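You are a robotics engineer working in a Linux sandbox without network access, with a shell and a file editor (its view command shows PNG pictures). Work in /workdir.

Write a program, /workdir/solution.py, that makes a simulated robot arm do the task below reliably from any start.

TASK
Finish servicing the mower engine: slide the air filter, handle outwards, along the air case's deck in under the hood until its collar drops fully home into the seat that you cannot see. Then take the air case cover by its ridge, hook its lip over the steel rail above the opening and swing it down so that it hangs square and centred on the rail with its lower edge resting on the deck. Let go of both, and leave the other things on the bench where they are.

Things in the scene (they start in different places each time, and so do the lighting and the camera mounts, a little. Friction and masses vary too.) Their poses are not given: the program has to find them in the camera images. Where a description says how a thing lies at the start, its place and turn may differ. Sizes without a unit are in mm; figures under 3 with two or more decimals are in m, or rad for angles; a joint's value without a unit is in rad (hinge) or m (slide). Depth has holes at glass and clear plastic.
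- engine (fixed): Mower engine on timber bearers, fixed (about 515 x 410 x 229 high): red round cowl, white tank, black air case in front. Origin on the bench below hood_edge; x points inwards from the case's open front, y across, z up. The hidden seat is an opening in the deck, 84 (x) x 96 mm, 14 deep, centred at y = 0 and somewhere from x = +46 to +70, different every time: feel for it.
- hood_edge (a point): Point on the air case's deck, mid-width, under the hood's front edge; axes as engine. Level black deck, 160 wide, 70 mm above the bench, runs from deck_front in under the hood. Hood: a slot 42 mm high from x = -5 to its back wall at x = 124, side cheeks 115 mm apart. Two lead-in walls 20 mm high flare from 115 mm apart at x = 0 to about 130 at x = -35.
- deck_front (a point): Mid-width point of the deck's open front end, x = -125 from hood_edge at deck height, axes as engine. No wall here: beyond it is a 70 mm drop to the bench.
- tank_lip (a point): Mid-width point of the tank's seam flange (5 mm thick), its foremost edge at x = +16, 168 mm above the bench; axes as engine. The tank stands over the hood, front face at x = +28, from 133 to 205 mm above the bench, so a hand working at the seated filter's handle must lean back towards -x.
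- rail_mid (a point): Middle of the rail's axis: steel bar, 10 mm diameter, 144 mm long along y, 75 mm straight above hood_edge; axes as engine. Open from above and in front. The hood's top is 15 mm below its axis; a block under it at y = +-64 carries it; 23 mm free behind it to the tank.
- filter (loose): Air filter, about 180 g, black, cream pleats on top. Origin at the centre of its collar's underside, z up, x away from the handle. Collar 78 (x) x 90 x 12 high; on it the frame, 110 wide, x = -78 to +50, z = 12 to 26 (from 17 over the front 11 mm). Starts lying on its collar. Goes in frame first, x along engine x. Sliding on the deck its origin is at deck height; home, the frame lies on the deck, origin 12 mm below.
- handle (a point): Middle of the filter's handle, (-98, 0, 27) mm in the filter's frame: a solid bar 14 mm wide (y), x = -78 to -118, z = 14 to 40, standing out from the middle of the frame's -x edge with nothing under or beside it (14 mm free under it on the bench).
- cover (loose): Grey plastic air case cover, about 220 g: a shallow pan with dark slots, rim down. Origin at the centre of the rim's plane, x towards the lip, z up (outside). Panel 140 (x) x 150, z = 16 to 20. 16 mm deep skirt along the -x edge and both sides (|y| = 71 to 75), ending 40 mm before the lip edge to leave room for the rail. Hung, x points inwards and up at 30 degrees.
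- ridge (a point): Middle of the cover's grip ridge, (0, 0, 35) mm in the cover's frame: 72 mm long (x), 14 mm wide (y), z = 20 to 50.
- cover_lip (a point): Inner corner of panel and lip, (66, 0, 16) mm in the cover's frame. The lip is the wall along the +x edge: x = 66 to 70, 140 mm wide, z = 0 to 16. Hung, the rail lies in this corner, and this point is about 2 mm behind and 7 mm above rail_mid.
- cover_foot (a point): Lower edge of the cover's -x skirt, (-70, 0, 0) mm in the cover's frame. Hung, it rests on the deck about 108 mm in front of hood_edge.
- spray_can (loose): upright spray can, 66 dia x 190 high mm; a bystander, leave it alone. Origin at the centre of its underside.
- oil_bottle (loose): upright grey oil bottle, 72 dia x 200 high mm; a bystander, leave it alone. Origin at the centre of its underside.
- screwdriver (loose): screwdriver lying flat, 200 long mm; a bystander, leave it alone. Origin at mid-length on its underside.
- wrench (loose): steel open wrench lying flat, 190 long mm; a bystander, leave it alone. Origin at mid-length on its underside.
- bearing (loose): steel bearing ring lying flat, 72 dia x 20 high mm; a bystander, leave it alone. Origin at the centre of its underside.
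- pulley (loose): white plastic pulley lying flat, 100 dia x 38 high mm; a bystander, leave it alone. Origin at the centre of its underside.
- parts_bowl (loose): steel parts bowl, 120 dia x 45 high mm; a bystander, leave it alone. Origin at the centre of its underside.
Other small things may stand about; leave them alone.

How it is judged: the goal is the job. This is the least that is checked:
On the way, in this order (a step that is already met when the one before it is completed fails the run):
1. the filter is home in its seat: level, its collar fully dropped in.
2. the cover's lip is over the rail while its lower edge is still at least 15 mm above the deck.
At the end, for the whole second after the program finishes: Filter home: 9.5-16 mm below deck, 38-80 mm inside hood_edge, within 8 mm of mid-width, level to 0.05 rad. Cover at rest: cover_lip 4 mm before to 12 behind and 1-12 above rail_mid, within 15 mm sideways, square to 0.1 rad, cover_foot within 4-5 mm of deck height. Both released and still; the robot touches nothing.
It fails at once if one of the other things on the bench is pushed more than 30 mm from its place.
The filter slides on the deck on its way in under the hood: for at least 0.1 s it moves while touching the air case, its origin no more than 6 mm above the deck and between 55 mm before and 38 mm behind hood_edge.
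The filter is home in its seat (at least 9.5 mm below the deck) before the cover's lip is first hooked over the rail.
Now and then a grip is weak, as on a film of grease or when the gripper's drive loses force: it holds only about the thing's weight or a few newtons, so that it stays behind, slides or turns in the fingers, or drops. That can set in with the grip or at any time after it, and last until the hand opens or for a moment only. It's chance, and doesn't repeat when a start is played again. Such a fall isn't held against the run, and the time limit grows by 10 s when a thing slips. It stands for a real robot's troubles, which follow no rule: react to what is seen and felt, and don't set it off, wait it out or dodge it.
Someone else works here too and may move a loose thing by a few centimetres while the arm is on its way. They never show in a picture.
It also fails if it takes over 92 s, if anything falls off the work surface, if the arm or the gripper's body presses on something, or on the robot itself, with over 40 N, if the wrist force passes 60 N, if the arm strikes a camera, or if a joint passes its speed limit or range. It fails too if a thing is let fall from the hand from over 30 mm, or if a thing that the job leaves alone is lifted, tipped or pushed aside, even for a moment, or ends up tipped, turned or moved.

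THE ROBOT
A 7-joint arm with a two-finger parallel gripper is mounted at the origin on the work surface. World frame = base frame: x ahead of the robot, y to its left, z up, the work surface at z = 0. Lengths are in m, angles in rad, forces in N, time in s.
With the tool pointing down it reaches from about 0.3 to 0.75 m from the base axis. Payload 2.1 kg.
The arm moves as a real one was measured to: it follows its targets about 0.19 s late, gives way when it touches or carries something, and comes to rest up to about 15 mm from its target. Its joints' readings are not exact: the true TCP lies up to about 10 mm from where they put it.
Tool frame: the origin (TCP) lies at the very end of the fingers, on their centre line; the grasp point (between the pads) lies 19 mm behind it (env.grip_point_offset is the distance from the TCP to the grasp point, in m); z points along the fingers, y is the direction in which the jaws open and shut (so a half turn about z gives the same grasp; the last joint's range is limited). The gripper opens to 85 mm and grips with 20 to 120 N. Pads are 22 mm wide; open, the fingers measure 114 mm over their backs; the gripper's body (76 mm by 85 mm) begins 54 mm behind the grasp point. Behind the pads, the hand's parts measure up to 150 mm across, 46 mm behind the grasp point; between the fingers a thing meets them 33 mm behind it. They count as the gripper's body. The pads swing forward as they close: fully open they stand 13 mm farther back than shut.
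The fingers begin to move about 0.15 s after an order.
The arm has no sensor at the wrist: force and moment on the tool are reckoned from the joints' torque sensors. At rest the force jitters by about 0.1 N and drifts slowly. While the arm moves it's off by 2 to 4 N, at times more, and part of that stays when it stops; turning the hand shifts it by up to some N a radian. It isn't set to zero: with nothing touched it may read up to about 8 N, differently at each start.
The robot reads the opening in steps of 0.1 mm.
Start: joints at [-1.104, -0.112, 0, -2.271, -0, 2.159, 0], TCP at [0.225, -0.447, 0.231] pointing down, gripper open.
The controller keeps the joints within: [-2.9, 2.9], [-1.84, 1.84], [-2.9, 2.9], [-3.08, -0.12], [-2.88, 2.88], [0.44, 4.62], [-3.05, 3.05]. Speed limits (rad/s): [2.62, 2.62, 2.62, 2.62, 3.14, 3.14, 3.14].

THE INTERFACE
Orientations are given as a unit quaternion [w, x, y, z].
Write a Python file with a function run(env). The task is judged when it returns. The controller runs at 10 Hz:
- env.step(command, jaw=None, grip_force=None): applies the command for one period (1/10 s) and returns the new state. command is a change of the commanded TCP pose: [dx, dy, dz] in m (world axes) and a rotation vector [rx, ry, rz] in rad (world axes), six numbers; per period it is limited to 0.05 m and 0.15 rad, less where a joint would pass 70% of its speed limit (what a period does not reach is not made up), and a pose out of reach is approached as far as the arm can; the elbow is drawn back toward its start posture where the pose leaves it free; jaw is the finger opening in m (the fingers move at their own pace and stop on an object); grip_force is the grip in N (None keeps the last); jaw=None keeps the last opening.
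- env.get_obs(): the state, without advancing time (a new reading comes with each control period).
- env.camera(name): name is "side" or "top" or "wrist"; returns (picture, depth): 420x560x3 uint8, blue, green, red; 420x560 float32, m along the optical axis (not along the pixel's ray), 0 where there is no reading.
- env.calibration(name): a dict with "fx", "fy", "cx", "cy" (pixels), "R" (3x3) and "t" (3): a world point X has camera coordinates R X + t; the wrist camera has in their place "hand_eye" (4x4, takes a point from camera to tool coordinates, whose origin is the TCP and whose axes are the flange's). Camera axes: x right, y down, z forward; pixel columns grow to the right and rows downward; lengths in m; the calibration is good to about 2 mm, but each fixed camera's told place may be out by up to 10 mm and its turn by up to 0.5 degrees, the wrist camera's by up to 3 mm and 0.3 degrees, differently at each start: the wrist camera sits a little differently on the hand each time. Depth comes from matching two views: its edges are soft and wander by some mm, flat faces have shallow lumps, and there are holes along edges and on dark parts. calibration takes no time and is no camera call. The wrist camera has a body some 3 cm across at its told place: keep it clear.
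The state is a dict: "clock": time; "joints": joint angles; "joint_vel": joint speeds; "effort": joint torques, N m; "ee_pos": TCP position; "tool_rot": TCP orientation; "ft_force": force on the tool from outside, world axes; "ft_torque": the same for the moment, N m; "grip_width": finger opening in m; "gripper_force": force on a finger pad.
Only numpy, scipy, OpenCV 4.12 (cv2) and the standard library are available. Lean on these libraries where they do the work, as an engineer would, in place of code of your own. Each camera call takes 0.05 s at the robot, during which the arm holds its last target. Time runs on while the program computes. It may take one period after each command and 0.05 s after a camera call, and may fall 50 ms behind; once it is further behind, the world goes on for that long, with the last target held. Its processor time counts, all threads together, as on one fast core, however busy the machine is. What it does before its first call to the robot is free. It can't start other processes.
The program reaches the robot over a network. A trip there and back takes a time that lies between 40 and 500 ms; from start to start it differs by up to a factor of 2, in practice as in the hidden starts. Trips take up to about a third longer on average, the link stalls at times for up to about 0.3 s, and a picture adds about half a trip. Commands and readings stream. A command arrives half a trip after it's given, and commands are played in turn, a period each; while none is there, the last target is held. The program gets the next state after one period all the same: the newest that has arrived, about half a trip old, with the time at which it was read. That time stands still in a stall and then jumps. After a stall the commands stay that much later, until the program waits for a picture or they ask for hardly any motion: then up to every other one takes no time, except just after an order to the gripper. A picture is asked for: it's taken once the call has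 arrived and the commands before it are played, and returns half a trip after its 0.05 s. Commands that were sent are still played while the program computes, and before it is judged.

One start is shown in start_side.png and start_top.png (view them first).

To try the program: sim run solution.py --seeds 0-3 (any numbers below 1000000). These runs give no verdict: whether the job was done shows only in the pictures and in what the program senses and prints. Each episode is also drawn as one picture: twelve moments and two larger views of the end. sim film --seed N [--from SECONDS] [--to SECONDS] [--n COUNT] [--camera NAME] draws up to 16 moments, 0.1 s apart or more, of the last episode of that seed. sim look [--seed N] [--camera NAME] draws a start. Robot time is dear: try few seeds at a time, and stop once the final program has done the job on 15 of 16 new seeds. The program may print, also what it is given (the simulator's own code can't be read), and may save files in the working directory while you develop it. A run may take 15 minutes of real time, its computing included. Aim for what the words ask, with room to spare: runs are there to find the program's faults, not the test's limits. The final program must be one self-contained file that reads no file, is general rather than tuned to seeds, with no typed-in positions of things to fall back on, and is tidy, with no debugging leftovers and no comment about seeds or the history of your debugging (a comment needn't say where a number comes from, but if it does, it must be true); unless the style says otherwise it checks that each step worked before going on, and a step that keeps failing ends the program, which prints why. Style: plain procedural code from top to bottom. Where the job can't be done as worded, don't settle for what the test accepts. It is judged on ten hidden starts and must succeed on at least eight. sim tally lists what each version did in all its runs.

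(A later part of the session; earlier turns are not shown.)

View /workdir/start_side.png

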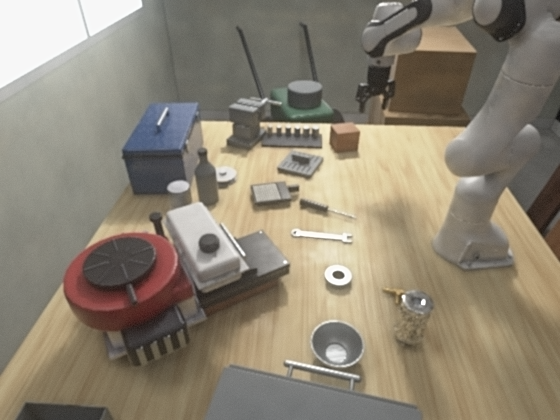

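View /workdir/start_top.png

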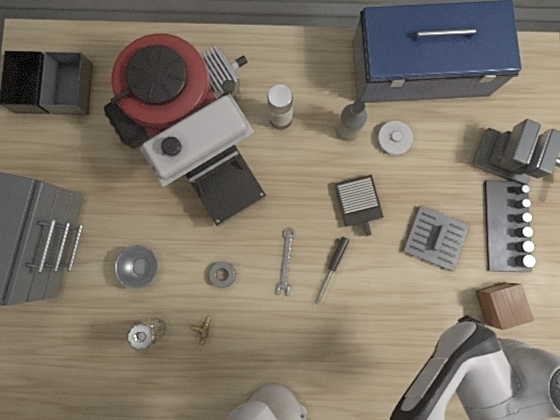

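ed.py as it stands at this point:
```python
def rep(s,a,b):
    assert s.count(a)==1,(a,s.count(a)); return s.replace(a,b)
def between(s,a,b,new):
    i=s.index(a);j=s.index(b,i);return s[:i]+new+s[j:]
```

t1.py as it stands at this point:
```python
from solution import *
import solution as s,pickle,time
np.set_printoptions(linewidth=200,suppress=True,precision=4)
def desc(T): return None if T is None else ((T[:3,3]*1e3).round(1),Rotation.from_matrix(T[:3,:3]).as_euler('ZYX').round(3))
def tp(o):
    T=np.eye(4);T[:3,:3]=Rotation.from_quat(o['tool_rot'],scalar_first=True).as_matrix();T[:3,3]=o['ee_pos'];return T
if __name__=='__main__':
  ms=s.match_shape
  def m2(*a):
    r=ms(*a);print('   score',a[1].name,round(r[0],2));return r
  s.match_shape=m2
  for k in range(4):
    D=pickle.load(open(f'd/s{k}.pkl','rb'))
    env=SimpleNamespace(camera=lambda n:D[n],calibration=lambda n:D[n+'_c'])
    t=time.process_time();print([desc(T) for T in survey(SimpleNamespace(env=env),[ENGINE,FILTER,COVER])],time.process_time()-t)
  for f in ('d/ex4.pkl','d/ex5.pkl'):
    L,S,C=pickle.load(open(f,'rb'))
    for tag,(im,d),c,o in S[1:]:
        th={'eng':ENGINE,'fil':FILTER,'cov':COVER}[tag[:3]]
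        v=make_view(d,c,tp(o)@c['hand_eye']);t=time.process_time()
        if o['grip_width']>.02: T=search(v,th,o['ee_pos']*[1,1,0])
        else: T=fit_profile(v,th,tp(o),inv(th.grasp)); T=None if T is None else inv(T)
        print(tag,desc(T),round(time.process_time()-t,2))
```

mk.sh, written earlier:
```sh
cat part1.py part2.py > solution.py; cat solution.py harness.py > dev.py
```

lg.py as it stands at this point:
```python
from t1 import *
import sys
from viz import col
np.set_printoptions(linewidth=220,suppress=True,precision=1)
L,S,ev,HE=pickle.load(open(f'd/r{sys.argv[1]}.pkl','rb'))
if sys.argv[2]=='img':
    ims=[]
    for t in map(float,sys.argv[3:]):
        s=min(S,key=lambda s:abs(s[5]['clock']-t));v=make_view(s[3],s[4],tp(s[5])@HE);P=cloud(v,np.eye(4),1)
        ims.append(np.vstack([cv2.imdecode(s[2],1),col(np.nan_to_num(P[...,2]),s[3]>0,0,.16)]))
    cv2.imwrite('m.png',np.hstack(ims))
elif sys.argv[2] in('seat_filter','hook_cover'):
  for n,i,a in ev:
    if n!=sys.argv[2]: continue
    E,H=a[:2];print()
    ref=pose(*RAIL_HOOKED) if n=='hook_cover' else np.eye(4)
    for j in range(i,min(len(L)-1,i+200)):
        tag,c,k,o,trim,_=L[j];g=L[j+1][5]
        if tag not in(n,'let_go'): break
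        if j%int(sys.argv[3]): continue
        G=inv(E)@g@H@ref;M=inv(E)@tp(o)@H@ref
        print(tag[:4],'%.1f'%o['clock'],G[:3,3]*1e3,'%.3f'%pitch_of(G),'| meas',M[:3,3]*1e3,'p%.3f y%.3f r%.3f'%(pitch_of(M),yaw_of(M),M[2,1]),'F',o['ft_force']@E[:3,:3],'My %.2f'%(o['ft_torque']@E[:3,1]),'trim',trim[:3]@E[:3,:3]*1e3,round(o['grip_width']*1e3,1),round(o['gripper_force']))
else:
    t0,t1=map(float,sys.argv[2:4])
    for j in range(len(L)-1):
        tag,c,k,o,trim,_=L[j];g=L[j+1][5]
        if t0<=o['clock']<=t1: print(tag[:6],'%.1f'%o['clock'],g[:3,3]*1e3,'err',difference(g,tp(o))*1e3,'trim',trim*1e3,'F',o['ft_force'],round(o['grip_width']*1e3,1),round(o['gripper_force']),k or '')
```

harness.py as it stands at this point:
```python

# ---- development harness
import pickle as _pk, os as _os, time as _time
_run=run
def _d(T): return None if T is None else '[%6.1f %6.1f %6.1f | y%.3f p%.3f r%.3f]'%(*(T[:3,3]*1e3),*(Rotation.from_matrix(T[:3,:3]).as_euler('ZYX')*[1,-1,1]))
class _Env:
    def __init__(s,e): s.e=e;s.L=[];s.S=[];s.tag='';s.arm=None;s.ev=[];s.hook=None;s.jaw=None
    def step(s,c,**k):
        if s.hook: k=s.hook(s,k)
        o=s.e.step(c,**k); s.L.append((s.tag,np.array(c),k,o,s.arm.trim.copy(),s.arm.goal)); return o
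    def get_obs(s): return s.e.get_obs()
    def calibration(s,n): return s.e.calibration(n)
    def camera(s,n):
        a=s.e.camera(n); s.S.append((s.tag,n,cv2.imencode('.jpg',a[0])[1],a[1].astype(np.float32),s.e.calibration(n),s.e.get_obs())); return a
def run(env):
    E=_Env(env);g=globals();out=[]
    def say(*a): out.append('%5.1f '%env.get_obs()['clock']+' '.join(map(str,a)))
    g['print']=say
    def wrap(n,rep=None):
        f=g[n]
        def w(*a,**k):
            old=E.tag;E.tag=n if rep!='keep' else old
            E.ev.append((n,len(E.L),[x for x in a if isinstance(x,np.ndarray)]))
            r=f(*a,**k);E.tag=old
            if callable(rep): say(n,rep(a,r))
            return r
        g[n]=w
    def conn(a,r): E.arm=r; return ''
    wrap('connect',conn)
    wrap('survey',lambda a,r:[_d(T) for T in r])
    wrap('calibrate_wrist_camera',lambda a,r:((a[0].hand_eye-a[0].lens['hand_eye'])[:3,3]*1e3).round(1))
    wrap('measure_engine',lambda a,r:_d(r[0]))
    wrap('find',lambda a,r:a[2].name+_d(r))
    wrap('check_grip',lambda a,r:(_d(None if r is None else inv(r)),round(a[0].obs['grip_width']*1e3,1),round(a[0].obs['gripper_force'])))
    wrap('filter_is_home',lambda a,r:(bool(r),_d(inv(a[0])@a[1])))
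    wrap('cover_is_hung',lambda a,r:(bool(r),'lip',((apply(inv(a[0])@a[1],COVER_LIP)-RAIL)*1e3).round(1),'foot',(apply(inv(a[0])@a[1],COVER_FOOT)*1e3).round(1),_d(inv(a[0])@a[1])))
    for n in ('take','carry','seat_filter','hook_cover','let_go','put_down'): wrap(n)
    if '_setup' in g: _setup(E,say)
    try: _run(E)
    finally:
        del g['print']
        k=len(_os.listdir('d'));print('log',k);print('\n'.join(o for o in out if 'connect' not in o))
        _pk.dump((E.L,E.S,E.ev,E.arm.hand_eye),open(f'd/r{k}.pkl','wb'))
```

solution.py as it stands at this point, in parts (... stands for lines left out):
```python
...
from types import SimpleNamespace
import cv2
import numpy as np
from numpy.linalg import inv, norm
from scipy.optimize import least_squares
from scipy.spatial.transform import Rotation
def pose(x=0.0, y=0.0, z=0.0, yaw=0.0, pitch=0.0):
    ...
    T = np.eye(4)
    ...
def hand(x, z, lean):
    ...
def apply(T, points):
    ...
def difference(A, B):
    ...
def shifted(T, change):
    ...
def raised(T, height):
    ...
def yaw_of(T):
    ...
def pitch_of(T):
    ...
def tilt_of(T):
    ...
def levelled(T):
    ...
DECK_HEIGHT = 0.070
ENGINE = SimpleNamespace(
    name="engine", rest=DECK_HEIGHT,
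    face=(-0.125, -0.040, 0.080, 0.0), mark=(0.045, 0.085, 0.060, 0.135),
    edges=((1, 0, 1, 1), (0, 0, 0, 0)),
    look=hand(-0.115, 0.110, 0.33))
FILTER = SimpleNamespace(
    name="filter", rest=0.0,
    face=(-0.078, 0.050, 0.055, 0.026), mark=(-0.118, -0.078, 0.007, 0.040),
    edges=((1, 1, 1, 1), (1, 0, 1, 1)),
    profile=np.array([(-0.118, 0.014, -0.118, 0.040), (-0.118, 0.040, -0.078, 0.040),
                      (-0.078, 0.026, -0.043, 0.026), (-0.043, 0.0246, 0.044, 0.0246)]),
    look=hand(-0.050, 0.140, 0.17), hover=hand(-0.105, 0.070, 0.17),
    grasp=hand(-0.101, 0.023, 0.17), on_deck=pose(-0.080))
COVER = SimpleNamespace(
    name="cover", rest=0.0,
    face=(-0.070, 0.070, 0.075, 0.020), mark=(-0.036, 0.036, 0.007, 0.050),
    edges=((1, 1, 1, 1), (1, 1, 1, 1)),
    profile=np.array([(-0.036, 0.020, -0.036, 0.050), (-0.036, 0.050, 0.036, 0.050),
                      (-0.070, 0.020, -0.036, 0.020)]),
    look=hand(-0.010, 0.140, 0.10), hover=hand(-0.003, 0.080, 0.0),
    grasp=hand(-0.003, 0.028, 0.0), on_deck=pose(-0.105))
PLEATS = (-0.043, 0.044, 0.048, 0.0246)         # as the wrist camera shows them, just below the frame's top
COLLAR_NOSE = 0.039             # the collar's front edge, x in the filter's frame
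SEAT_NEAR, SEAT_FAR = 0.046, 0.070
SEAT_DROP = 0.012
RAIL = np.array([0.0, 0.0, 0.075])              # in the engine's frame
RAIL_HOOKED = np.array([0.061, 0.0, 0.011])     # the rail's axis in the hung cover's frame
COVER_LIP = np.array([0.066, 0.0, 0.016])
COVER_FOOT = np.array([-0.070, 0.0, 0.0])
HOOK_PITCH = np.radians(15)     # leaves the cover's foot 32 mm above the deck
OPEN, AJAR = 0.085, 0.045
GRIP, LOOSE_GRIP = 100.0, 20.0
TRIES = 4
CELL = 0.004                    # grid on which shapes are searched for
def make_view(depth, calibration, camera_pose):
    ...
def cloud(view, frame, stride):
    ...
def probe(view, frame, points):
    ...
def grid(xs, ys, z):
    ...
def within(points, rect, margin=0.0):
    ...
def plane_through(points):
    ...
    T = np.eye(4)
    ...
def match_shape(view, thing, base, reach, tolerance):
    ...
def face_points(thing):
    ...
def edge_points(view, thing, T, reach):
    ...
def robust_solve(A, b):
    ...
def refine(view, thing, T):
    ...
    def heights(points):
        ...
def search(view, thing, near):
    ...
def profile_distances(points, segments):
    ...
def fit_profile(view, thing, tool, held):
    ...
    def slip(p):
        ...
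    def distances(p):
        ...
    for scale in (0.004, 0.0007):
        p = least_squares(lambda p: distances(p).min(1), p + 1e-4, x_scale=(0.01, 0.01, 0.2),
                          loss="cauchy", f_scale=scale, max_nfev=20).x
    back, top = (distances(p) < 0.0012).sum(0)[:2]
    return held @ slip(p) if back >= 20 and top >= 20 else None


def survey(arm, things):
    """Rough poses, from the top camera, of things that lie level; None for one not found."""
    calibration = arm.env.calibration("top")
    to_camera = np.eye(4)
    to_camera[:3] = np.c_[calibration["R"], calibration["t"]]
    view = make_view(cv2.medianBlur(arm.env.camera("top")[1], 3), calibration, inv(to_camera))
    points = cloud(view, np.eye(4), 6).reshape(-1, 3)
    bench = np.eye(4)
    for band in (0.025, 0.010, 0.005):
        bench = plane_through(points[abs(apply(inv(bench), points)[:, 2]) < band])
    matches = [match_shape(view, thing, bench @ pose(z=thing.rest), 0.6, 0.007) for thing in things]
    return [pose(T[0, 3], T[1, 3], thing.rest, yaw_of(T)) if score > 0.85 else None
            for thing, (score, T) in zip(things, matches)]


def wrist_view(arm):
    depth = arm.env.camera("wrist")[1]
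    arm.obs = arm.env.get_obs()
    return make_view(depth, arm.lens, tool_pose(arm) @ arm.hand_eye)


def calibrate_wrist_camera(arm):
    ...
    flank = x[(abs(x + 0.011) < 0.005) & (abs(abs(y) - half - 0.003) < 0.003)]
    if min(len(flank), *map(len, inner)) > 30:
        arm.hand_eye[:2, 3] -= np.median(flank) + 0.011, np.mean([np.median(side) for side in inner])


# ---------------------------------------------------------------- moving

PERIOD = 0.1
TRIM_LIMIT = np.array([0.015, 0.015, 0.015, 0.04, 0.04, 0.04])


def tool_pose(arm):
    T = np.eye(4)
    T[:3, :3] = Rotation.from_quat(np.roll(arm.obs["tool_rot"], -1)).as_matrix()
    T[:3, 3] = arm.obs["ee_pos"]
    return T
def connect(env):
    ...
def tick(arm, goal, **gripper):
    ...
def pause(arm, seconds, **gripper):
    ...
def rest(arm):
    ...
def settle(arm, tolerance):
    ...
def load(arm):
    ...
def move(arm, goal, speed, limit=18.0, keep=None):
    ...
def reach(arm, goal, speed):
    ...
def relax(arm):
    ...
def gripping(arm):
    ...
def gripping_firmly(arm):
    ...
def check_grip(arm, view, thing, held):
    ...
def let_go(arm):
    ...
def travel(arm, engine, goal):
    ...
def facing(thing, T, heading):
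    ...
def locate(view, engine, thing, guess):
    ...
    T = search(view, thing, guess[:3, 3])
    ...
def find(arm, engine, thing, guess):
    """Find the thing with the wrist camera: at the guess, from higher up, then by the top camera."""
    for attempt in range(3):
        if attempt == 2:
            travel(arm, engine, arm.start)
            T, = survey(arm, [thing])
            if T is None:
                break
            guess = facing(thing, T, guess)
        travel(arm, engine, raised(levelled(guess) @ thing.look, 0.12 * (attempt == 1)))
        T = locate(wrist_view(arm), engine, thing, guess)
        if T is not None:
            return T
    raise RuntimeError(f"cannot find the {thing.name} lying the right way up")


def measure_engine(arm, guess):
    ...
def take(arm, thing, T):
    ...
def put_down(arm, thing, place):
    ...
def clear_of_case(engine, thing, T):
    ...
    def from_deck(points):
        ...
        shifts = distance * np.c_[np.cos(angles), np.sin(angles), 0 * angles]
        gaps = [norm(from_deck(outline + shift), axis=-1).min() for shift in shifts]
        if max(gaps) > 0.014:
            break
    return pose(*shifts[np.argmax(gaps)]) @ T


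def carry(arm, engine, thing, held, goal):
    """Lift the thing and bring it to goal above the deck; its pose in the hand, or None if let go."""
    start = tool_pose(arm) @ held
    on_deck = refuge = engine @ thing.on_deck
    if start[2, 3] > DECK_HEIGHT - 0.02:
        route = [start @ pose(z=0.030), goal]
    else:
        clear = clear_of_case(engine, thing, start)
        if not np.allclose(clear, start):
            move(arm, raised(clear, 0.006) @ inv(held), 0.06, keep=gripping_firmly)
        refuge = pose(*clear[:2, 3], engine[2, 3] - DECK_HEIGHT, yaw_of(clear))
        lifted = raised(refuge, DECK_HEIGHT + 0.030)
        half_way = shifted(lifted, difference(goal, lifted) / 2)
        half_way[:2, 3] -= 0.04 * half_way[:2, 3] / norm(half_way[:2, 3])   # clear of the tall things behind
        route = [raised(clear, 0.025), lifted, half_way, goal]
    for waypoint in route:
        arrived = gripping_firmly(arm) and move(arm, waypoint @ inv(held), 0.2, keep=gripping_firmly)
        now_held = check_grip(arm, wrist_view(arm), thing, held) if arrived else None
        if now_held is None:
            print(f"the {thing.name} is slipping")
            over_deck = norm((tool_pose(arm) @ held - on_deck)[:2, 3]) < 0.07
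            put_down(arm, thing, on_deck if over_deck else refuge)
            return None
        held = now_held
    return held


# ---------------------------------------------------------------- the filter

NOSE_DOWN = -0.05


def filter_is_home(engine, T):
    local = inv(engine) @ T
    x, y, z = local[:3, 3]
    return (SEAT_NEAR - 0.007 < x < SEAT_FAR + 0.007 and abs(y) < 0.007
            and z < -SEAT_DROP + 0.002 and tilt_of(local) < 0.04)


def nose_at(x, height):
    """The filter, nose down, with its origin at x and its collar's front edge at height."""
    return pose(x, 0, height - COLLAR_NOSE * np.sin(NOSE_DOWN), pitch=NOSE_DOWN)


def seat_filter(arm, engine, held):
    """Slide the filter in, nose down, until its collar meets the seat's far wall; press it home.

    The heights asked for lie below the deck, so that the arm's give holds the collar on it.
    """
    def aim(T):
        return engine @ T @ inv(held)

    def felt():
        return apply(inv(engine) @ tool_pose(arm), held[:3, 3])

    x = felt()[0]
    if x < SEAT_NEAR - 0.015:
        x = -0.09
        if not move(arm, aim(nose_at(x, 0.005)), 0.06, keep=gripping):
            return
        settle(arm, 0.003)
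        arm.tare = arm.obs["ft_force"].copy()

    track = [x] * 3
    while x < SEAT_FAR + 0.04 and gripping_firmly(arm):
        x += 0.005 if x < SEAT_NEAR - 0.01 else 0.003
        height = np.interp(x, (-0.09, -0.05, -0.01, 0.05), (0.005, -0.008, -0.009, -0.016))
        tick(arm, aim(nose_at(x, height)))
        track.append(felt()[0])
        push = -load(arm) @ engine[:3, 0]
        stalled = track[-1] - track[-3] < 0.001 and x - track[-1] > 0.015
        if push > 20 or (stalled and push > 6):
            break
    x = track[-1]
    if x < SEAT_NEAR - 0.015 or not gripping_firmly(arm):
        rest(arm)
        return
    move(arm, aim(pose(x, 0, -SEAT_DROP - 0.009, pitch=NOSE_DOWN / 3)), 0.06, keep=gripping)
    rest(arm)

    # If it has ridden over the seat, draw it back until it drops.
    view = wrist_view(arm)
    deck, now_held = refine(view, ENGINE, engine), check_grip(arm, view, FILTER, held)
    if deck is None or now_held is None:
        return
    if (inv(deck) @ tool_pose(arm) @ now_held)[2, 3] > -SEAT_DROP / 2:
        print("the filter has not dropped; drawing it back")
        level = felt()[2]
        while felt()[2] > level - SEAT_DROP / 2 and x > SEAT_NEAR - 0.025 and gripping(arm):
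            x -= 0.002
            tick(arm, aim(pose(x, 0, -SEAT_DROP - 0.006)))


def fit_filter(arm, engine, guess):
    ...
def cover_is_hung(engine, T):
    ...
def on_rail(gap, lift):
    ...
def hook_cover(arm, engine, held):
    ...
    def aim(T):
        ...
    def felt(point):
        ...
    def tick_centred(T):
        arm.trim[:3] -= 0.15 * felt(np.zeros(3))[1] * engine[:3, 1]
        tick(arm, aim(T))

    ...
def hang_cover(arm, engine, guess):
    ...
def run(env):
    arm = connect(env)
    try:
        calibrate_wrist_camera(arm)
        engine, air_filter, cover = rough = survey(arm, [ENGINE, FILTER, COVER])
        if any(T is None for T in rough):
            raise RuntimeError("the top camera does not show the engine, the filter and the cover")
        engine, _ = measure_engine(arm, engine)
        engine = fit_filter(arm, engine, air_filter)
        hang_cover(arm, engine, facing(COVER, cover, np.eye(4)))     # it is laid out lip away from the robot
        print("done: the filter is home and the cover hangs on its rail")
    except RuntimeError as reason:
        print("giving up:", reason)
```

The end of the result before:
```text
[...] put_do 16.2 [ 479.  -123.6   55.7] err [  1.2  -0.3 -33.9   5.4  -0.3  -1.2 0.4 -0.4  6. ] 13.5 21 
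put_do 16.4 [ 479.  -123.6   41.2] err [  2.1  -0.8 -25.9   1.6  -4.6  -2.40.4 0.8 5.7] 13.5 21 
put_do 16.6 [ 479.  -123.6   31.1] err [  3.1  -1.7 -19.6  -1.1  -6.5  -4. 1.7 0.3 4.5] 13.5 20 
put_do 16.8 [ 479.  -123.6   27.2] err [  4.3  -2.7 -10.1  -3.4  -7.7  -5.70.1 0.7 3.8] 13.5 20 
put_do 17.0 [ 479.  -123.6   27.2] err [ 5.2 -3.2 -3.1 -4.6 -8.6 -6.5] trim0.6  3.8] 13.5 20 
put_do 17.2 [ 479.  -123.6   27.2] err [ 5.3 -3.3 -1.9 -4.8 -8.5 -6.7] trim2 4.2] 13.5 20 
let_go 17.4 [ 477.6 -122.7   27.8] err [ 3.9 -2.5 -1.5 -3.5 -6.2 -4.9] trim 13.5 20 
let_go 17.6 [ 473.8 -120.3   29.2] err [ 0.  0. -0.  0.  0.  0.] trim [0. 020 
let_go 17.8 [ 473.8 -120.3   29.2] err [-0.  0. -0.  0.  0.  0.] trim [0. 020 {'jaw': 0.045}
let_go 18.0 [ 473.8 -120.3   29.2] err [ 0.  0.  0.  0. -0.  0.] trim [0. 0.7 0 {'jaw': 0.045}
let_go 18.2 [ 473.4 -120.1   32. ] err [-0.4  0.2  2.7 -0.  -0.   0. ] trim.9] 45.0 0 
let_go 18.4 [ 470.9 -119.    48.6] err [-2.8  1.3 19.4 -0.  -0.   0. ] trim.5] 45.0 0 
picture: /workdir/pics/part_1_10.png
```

```bash
cd /workdir; sed -i "s/'My %.2f'%(o\['ft_torque'\]@E\[:3,1\])/'My %.2f Mz %.2f'%(o['ft_torque']@E[:3,1],o['ft_torque'][2])/" lg.py; python3 lg.py 16 seat_filter 1 | awk '$2>33.2 && $2<34.4'; for k in 10 11 12 13 14 15 16 17; do python3 lg.py $k seat_filter 1 | grep "^seat" | awk -F'meas' '{split($2,a,/[][ ]+/); if (a[2]>-60 && a[2]<-54.5) print $2}' | head -1; done
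```

View /workdir/pics/part_1_10.png

```text
seat 33.3 [-50.    0.   -6.1] -0.050 | meas [-78.7   4.5   5.1] p-0.051 y0.019 r-0.001 F [-3.1  2.5 -5.4] My 0.15 Mz 0.01 trim [-6.2 -0.7  9.8] 11.3 99
seat 33.4 [-45.    0.   -6.2] -0.050 | meas [-73.8   5.    3.3] p-0.051 y0.023 r-0.000 F [-2.6  3.6 -4.8] My 0.23 Mz -0.10 trim [-6.2 -0.7  9.8] 11.3 99
seat 33.5 [-40.   -0.   -6.3] -0.050 | meas [-69.2   5.    1.9] p-0.050 y0.024 r-0.000 F [-3.   2.9 -2.9] My 0.11 Mz -0.06 trim [-6.2 -0.7  9.8] 11.3 100
seat 33.6 [-35.    0.   -6.4] -0.050 | meas [-62.8   4.2   2.2] p-0.047 y0.025 r-0.002 F [-1.6  2.5 -2.3] My 0.26 Mz -0.09 trim [-6.2 -0.7  9.8] 11.3 99
seat 33.7 [-30.   -0.   -6.6] -0.050 | meas [-57.6   3.7   2.3] p-0.045 y0.025 r-0.004 F [-1.3  2.7 -1.7] My 0.34 Mz -0.14 trim [-6.2 -0.7  9.8] 11.3 99
seat 33.8 [-25.   -0.   -6.7] -0.050 | meas [-52.8   3.    2.2] p-0.043 y0.023 r-0.005 F [-8.6  0.8  1.1] My 2.22 Mz -0.22 trim [-6.2 -0.7  9.8] 11.3 100
seat 33.9 [-20.    0.   -6.8] -0.050 | meas [-52.5   2.    0.6] p-0.051 y0.027 r-0.005 F [-10.6   2.2   1.6] My 1.79 Mz 0.12 trim [-6.2 -0.7  9.8] 11.3 100
seat 34.0 [-15.   -0.   -6.9] -0.050 | meas [-52.2   1.6   1. ] p-0.056 y0.030 r-0.004 F [-12.9   2.4   1.7] My 2.26 Mz 0.16 trim [-6.2 -0.7  9.8] 11.3 100
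seat 34.1 [-15.   -0.   -6.9] -0.050 | meas [-51.9   1.1   1. ] p-0.062 y0.033 r-0.004 F [-15.4   1.9   2.1] My 2.71 Mz 0.33 trim [-6.2 -0.7  9.8] 11.3 100
seat 34.2 [-15.   -0.   -6.9] -0.050 | meas [-51.6   0.5   0.8] p-0.067 y0.036 r-0.003 F [-16.4   1.5   1.9] My 3.02 Mz 0.42 trim [-6.2 -0.7  9.8] 11.3 100
seat 34.3 [-15.   -0.   -6.9] -0.050 | meas [-51.4  -0.    0.6] p-0.071 y0.039 r-0.003 F [-15.3   1.9   2.2] My 3.08 Mz 0.40 trim [-6.2 -0.7  9.8] 11.3 100
 [-57.3   0.7   1.6] p-0.043 y0.001 r-0.001 F [-1.9  0.4 -0.3] My 0.46 Mz -0.05 trim [ 4.2 -2.6  5.1] 11.7 99
 [-58.    0.3   1.5] p-0.046 y0.000 r-0.001 F [-4.9 -4.7 -0.6] My 1.62 Mz 1.09 trim [ 3.7 -2.4  4.9] 11.5 99
 [-58.9   0.4   1.7] p-0.045 y-0.000 r-0.001 F [-1.2 -0.4  0.2] My 0.30 Mz -0.02 trim [ 3.8 -2.6  5.2] 11.3 100
 [-58.7   1.4   0.6] p-0.043 y0.001 r-0.001 F [-5.2  4.2  0.3] My 1.13 Mz -1.05 trim [ 4.  -2.8  4.5] 11.2 101
 [-59.9   0.1   1. ] p-0.046 y0.000 r-0.005 F [-3.4  0.6  1.6] My 0.45 Mz 0.19 trim [ 8.1 -1.1  2.9] 11.3 100
 [-59.9   0.1   0.9] p-0.053 y0.004 r-0.003 F [ 2.  -2.3  3.5] My 0.48 Mz 0.04 trim [ 4.6 -3.6  4.5] 11.2 100
 [-58.    1.    1.1] p-0.046 y0.001 r-0.000 F [-4.5  3.1 -0.7] My 0.23 Mz 0.02 trim [ 4.3 -3.   5.8] 11.3 100
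 [-55.5   0.6   1.1] p-0.043 y0.000 r0.000 F [-0.3  1.5  2.2] My 0.57 Mz -0.18 trim [ 4.8 -0.9  4.7] 11.5 98
```

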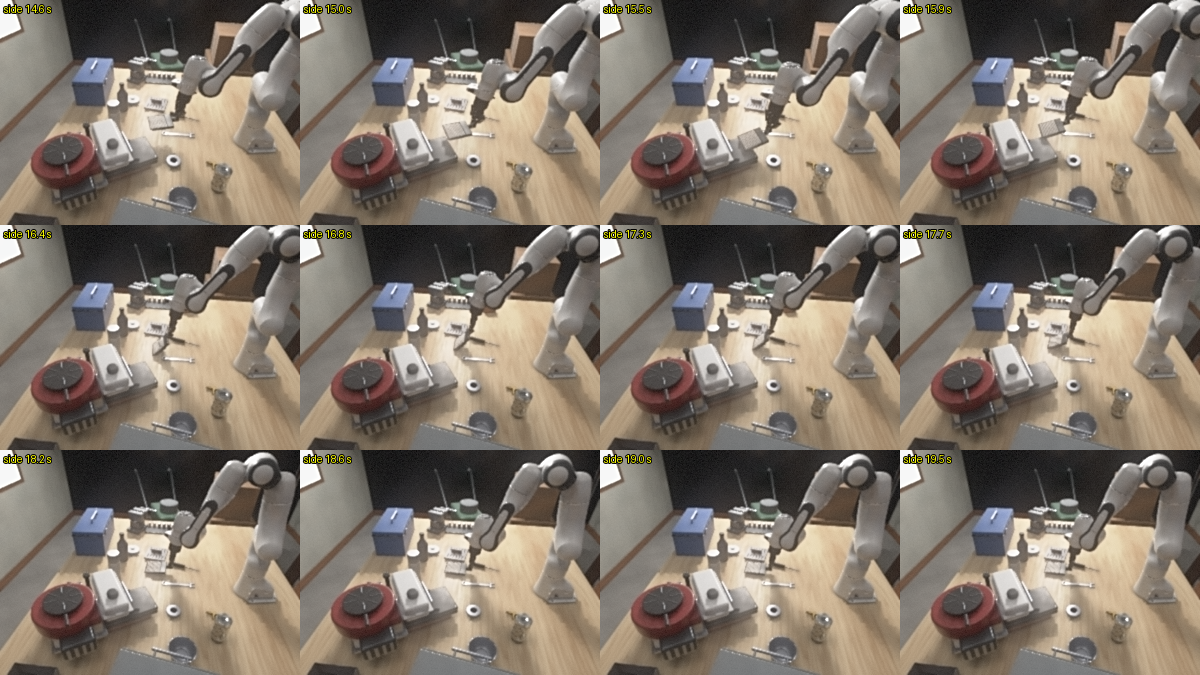

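```bash
cd /workdir; python3 - <<'E'
from ed import *
s=open('part1.py').read()
s=between(s,"def survey","def wrist_view",'''def top_view(arm):
    calibration = arm.env.calibration("top")
    to_camera = np.eye(4)
    to_camera[:3] = np.c_[calibration["R"], calibration["t"]]
    return make_view(cv2.medianBlur(arm.env.camera("top")[1], 3), calibration, inv(to_camera))


def survey(view, thing):
    """The rough pose, from a top picture, of a thing that lies level on the bench."""
    points = cloud(view, np.eye(4), 6).reshape(-1, 3)
    bench = np.eye(4)
    for band in (0.025, 0.010, 0.005):
        bench = plane_through(points[abs(apply(inv(bench), points)[:, 2]) < band])
    score, T = match_shape(view, thing, bench @ pose(z=thing.rest), 0.6, 0.007)
    if score < 0.85:
        raise RuntimeError(f"cannot see the {thing.name} lying the right way up")
    return pose(T[0, 3], T[1, 3], thing.rest, yaw_of(T))


def tall_things(view, engine):
    """Where on the bench, apart from the engine, something stands as high as things are carried."""
    points = cloud(view, np.eye(4), 2).reshape(-1, 3)
    points = points[(points[:, 2] > DECK_HEIGHT + 0.015) & (points[:, 2] < 0.22)]
    x, y, _ = apply(inv(engine), points).T
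    return points[(x < -0.05) | (abs(y) > 0.15), :2]


''')
open('part1.py','w').write(s)
s=open('part2.py').read()
s=rep(s,"""            T, = survey(arm, [thing])
            if T is None:
                break
            guess = facing(thing, T, guess)
""","""            guess = facing(thing, survey(top_view(arm), thing), guess)
""")
s=rep(s,'cannot find the {thing.name} lying the right way up','cannot make out the {thing.name} from close by')
s=rep(s,"def carry(",'''def half_way(arm, thing, start, goal):
    """A pose half way to goal, drawn towards the robot as far as is needed to pass the tall things."""
    middle = shifted(start, difference(goal, start) / 2)
    wanted = np.hypot(thing.face[1], thing.face[2]) + 0.03
    choices = [pose(*(-bow * middle[:2, 3] / norm(middle[:2, 3]))) @ middle for bow in (0, 0.02, 0.04, 0.06)]

    def room(via):
        path = np.r_[np.linspace(via, start, 3, endpoint=False), np.linspace(via, goal, 3, endpoint=False)]
        return norm(path[:, None, :2, 3] - arm.tall, axis=-1).min(initial=wanted)

    return max(choices, key=room)


def carry(''')
s=between(s,"        half_way = shifted(lifted","    for waypoint",'''        route = [raised(clear, 0.025), lifted, half_way(arm, thing, lifted, goal), goal]
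''')
s=between(s,"def seat_filter","    move(arm, aim(pose(x, 0, -SEAT_DROP - 0.009",'''def slide_in(arm, engine, held, x, side):
    """Slide the filter inwards from x, nose down and side off the middle, until it stops.

    The heights asked for lie below the deck, so that the arm's give holds the collar on it.
    Returns the x reached and the moment about the vertical with which it was stopped.
    """
    moment, track = arm.obs["ft_torque"][2], [x] * 3
    while x < SEAT_FAR + 0.04 and gripping_firmly(arm):
        x += 0.005 if MOUTH < track[-1] and x < SEAT_NEAR - 0.01 else 0.0035
        height = np.interp(x, (-0.09, -0.05, -0.01, 0.05), (0.005, -0.008, -0.009, -0.016))
        tick(arm, engine @ pose(y=side) @ nose_at(x, height) @ inv(held))
        felt = inv(engine) @ tool_pose(arm) @ held
        track.append(felt[0, 3])
        if track[-1] < MOUTH:
            arm.trim[:3] += STEERING * (side - felt[1, 3]) * engine[:3, 1]
            arm.trim[5] -= STEERING * yaw_of(felt)
        push = -load(arm) @ engine[:3, 0]
        stalled = track[-1] - track[-3] < 0.001 and x - track[-1] > 0.015
        if push > 20 or (stalled and push > 6):
            break
    return track[-1], arm.obs["ft_torque"][2] - moment


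def seat_filter(arm, engine, held):
    """Slide the filter in until its collar meets the seat's far wall, and press it home."""
    def aim(T):
        return engine @ T @ inv(held)

    def felt():
        return apply(inv(engine) @ tool_pose(arm), held[:3, 3])

    x, side = felt()[0], 0.0
    if x < MOUTH:
        if x > -0.095:
            move(arm, aim(nose_at(-0.11, 0.008)), 0.08, keep=gripping)
        x = -0.09
        move(arm, aim(nose_at(x, 0.005)), 0.06, keep=gripping)
        settle(arm, 0.003)
        arm.tare = arm.obs["ft_force"].copy()
    for _ in range(TRIES):
        x, moment = slide_in(arm, engine, held, x, side)
        if x > MOUTH or not gripping_firmly(arm):
            break
        print("a corner of the filter has caught on a cheek; stepping aside")
        x, side = -0.08, side - 0.0025 * np.sign(moment)
        move(arm, aim(pose(y=side) @ nose_at(x, 0.002)), 0.08, keep=gripping)
        rest(arm)
    if x < SEAT_NEAR - 0.015 or not gripping_firmly(arm):
        rest(arm)
        return
''')
s=rep(s,"NOSE_DOWN = -0.05\n","NOSE_DOWN = -0.05\nMOUTH = -0.045      # with its origin past this x, the filter's front is between the cheeks\n")
s=rep(s,"PERIOD = 0.1\n","PERIOD = 0.1\nSTEERING = 0.15     # share of a sideways error that is trimmed away each period\n")
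s=rep(s,"-= 0.15 * felt","-= STEERING * felt")
s=between(s,"        engine, air_filter, cover = rough","        engine, _ =",'''        view = top_view(arm)
        engine, air_filter, cover = (survey(view, thing) for thing in (ENGINE, FILTER, COVER))
        arm.tall = tall_things(view, engine)
''')
open('part2.py','w').write(s)
s=open('harness.py').read()
s=rep(s,"wrap('survey',lambda a,r:[_d(T) for T in r])","wrap('half_way',lambda a,r:('bow',round(norm((r-shifted(a[2],difference(a[3],a[2])/2))[:2,3]),3),'room',round(norm(np.r_[np.linspace(r,a[2],4),np.linspace(r,a[3],4)][:,None,:2,3]-a[0].tall,axis=-1).min(),3)))")
s=rep(s,"    for n in ('take'","    wrap('slide_in',lambda a,r:np.round(r,4))\n    for n in ('take'")
open('harness.py','w').write(s)
s=open('lg.py').read().replace("not in(n,'let_go')","not in(n,'let_go','slide_in')");open('lg.py','w').write(s)
E
sh mk.sh
# test of the sidestep: give the slide a deliberate 5 mm side error
cat > bias.py <<'E'

_sf=seat_filter
def seat_filter(arm,engine,held): return _sf(arm,engine@pose(y=BIAS),held)
def hang_cover(*a): pass
E
for p in "11 .005" "12 -.006"; do set -- $p; (cat solution.py; echo BIAS=$2; cat bias.py harness.py) > devb.py; sim run devb.py --seeds $1 | grep -v "check_grip ('"; done
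```

```text
seed 11: ran (31.56 s, 0.69 s of it while the program computed)
  peaks (forces smoothed over 0.04 s; joint_speed as a share of its limit): {'wrist_N': 16.04, 'joint_speed': 0.26}
  printed:
    log 18
      0.1 calibrate_wrist_camera [-2.   1.5  0. ]
      4.6 measure_engine [ 694.8   82.8   73.8 | y0.476 p0.006 r-0.010]
      6.2 find filter[ 647.1 -188.0    3.4 | y0.018 p0.005 r-0.015]
     10.9 half_way ('bow', np.float64(0.0), 'room', np.float64(0.117))
     17.7 slide_in [-0.0551  0.2878]
     17.7 a corner of the filter has caught on a cheek; stepping aside
     20.5 slide_in [-0.0555  0.4281]
     20.5 a corner of the filter has caught on a cheek; stepping aside
     25.7 slide_in [ 0.0516 -0.1264]
     30.2 measure_engine [ 694.2   82.4   73.3 | y0.476 p0.004 r-0.011]
     30.2 filter_is_home (True, '[  52.7    2.5  -12.1 | y0.005 p-0.007 r0.000]')
     30.2 done: the filter is home and the cover hangs on its rail
seed 11 drawn, picture: /workdir/pics/film_19_11.png
1 run
seed 12: ran (73.13 s, 0.84 s of it while the program computed)
  peaks (forces smoothed over 0.04 s; joint_speed as a share of its limit): {'wrist_N': 21.66, 'joint_speed': 0.31}
  printed:
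    log 19
      0.1 calibrate_wrist_camera [1.6 0.7 0. ]
      4.9 measure_engine [ 661.5  138.1   76.9 | y0.530 p0.001 r-0.017]
      7.4 find filter[ 609.6 -347.8    6.3 | y0.507 p-0.013 r-0.021]
     12.0 half_way ('bow', np.float64(0.0), 'room', np.float64(0.149))
     19.4 slide_in [-0.0554 -0.1825]
     19.4 a corner of the filter has caught on a cheek; stepping aside
     22.0 slide_in [-0.0552  0.0122]
     22.0 a corner of the filter has caught on a cheek; stepping aside
     24.6 slide_in [-0.0557 -0.1111]
     24.6 a corner of the filter has caught on a cheek; stepping aside
     27.2 slide_in [-0.0555 -0.2615]
     27.2 a corner of the filter has caught on a cheek; stepping aside
     32.1 measure_engine [ 662.0  138.2   77.0 | y0.527 p0.002 r-0.018]
     32.1 filter_is_home (False, '[ -71.3   -5.6   -0.0 | y-0.019 p0.002 r0.002]')
     32.1 the filter is not home yet
     40.2 slide_in [-0.056   0.2098]
     40.2 a corner of the filter has caught on a cheek; stepping aside
     43.0 slide_in [-0.0562  0.5039]
     43.0 a corner of the filter has caught on a cheek; stepping aside
     45.9 slide_in [-0.0579  0.4094]
     45.9 a corner of the filter has caught on a cheek; stepping aside
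     48.8 slide_in [-0.0583  0.3572]
     48.8 a corner of the filter has caught on a cheek; stepping aside
     53.7 measure_engine [ 661.4  138.3   77.3 | y0.531 p0.005 r-0.020]
     53.7 filter_is_home (False, '[ -65.4   -7.8   -0.2 | y0.038 p0.001 r0.004]')
     53.7 the filter is not home yet
     62.0 slide_in [-0.0553 -0.0552]
     62.0 a corner of the filter has caught on a cheek; stepping aside
     67.2 slide_in [0.0572 0.1264]
     71.8 measure_engine [ 661.6  138.1   77.1 | y0.532 p0.005 r-0.016]
     71.8 filter_is_home (True, '[  56.6   -2.3  -11.9 | y0.005 p-0.001 r-0.001]')
     71.8 done: the filter is home and the cover hangs on its rail
seed 12 drawn, picture: /workdir/pics/film_20_12.png
1 run
```

```bash
cd /workdir; cat > a3.py <<'E'
from t1 import *
np.set_printoptions(linewidth=220,suppress=True,precision=2)
for f in(18,19):
    L,S,ev,HE=pickle.load(open(f'd/r{f}.pkl','rb'))
    for n,i,a in ev:
        if n!='slide_in':continue
        E,H=a[:2];j=i
        while L[j][0]=='slide_in':j+=1
        M=[inv(E)@tp(L[k][3])@H for k in range(i,j+2)];W=np.array([np.r_[L[k][3]['ft_force']@E[:3,:3],L[k][3]['ft_torque']@E[:3,:3]] for k in range(i,j+2)])
        if M[-1][0,3]>0: continue
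        c=next(k for k in range(len(M)) if M[k][0,3]>M[-1][0,3]-.002)
        d0=W[-4:].mean(0)-W[:3].mean(0);d1=W[-4:].mean(0)-W[c-4:c-1].mean(0)
        print(f,'y',np.array([M[k][1,3]*1e3 for k in(0,c-4,c-1,-1)]),'yaw',np.array([yaw_of(M[k])*1e3 for k in(0,c-4,c-1,-1)]).round(),d0,d1,[round((L*d[1]-d[5])/d[0]*1e3) for d in(d0,d1) for L in(.15,.19)])
E
python3 a3.py; python3 lg.py 19 img 32.1; python3 - <<'E'
import sys;sys.path.insert(0,'/workdir')
from t1 import *
np.set_printoptions(linewidth=220,suppress=True,precision=1)
L,S,ev,HE=pickle.load(open('/workdir/d/r19.pkl','rb'));s=S[2];v=make_view(s[3],s[4],tp(s[5])@HE);E=refine(v,ENGINE,pose(.6615,.138,.077,.53));P=cloud(v,E,1).reshape(-1,3)
ims=[]
for lo,hi in((.004,.017),(.017,.023),(.024,.04)):
    Q=P[(P[:,2]>lo)&(P[:,2]<hi)&(abs(P[:,0])<.05)&(abs(P[:,1])<.085)];im=np.zeros((1020,600),np.uint8);im[:,::30]=40;im[[165,855]]=90;im[:,300]=90;im[(Q[:,1]*6000+510).astype(int),(Q[:,0]*6000+300).astype(int)]=255;ims.append(cv2.dilate(im,np.ones((2,2))))
cv2.imwrite('/workdir/m.png',np.hstack(ims))
E
```

View /workdir/m.png

```text
18 y [ 0.06  0.95 -1.13 -3.73] yaw [ 1.  1. -1.  9.] [-7.97 -1.18  5.49  0.04  1.64  0.37] [-5.76 -0.01  4.76  0.08  1.76  0.41] [68, 74, 72, 72]
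18 y [-7.97 -2.75 -0.92 -3.5 ] yaw [-4.  5.  4.  0.] [-13.15  -0.94   4.46  -0.14   2.29   0.47] [-10.55   1.77   4.35  -0.     2.06   0.62] [46, 49, 34, 27]
19 y [0.29 0.42 2.21 3.04] yaw [-0.  1.  6.  1.] [-8.31  3.92  8.69  1.16  2.07 -0.05] [-8.16  4.29  4.98  0.3   1.94 -0.02] [-76, -95, -81, -102]
19 y [-1.02  0.77  2.63  3.97] yaw [-7. -2.  7. -3.] [-13.48  -0.49   7.37   0.85   1.79   0.04] [-9.52  2.91  5.74  0.64  2.25 -0.09] [9, 10, -55, -67]
19 y [-0.93  0.19  1.82  2.64] yaw [-7. -3.  5.  7.] [-12.08   1.03   8.01   0.95   2.26  -0.08] [-10.34   1.16   7.48   1.32   1.85   0.05] [-20, -23, -12, -17]
19 y [-0.64  0.62  2.31  3.72] yaw [-7. -3.  5.  2.] [-11.46  -0.38   4.54   0.42   2.25  -0.21] [-8.15  1.88  3.8   0.47  2.41 -0.35] [-13, -12, -77, -86]
19 y [0.41 0.02 1.34 2.73] yaw [ 0.  0.  4. -1.] [-9.37  2.32  6.8   0.71  1.32  0.21] [-8.66  1.52  5.16  0.68  1.35  0.12] [-15, -24, -13, -20]
19 y [-0.79 -0.76  0.47  2.06] yaw [-12. -11.  -5.   2.] [-16.75   2.53   6.05   0.85   2.19   0.56] [-12.04   1.77   3.73   0.48   1.98   0.22] [11, 5, -4, -10]
19 y [-2.99 -3.08 -2.01 -0.67] yaw [17. 17. 23. 10.] [-15.55   3.88   7.88   1.43   2.53   0.55] [-9.38  2.12  4.6   0.91  1.92  0.16] [-2, -12, -17, -26]
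19 y [-4.37 -4.35 -3.74 -2.18] yaw [ 2.  2.  6. 12.] [-17.01   3.51  10.29   1.44   2.75   0.41] [-8.57  1.46  5.59  0.77  1.53  0.09] [-7, -15, -15, -22]
19 y [ 0.17 -0.08  1.31  2.62] yaw [ 1. -0.  4. -2.] [-8.44  1.39  8.27  1.13  1.58 -0.04] [-8.49  2.43  5.2   0.42  1.48  0.09] [-29, -36, -32, -43]
```

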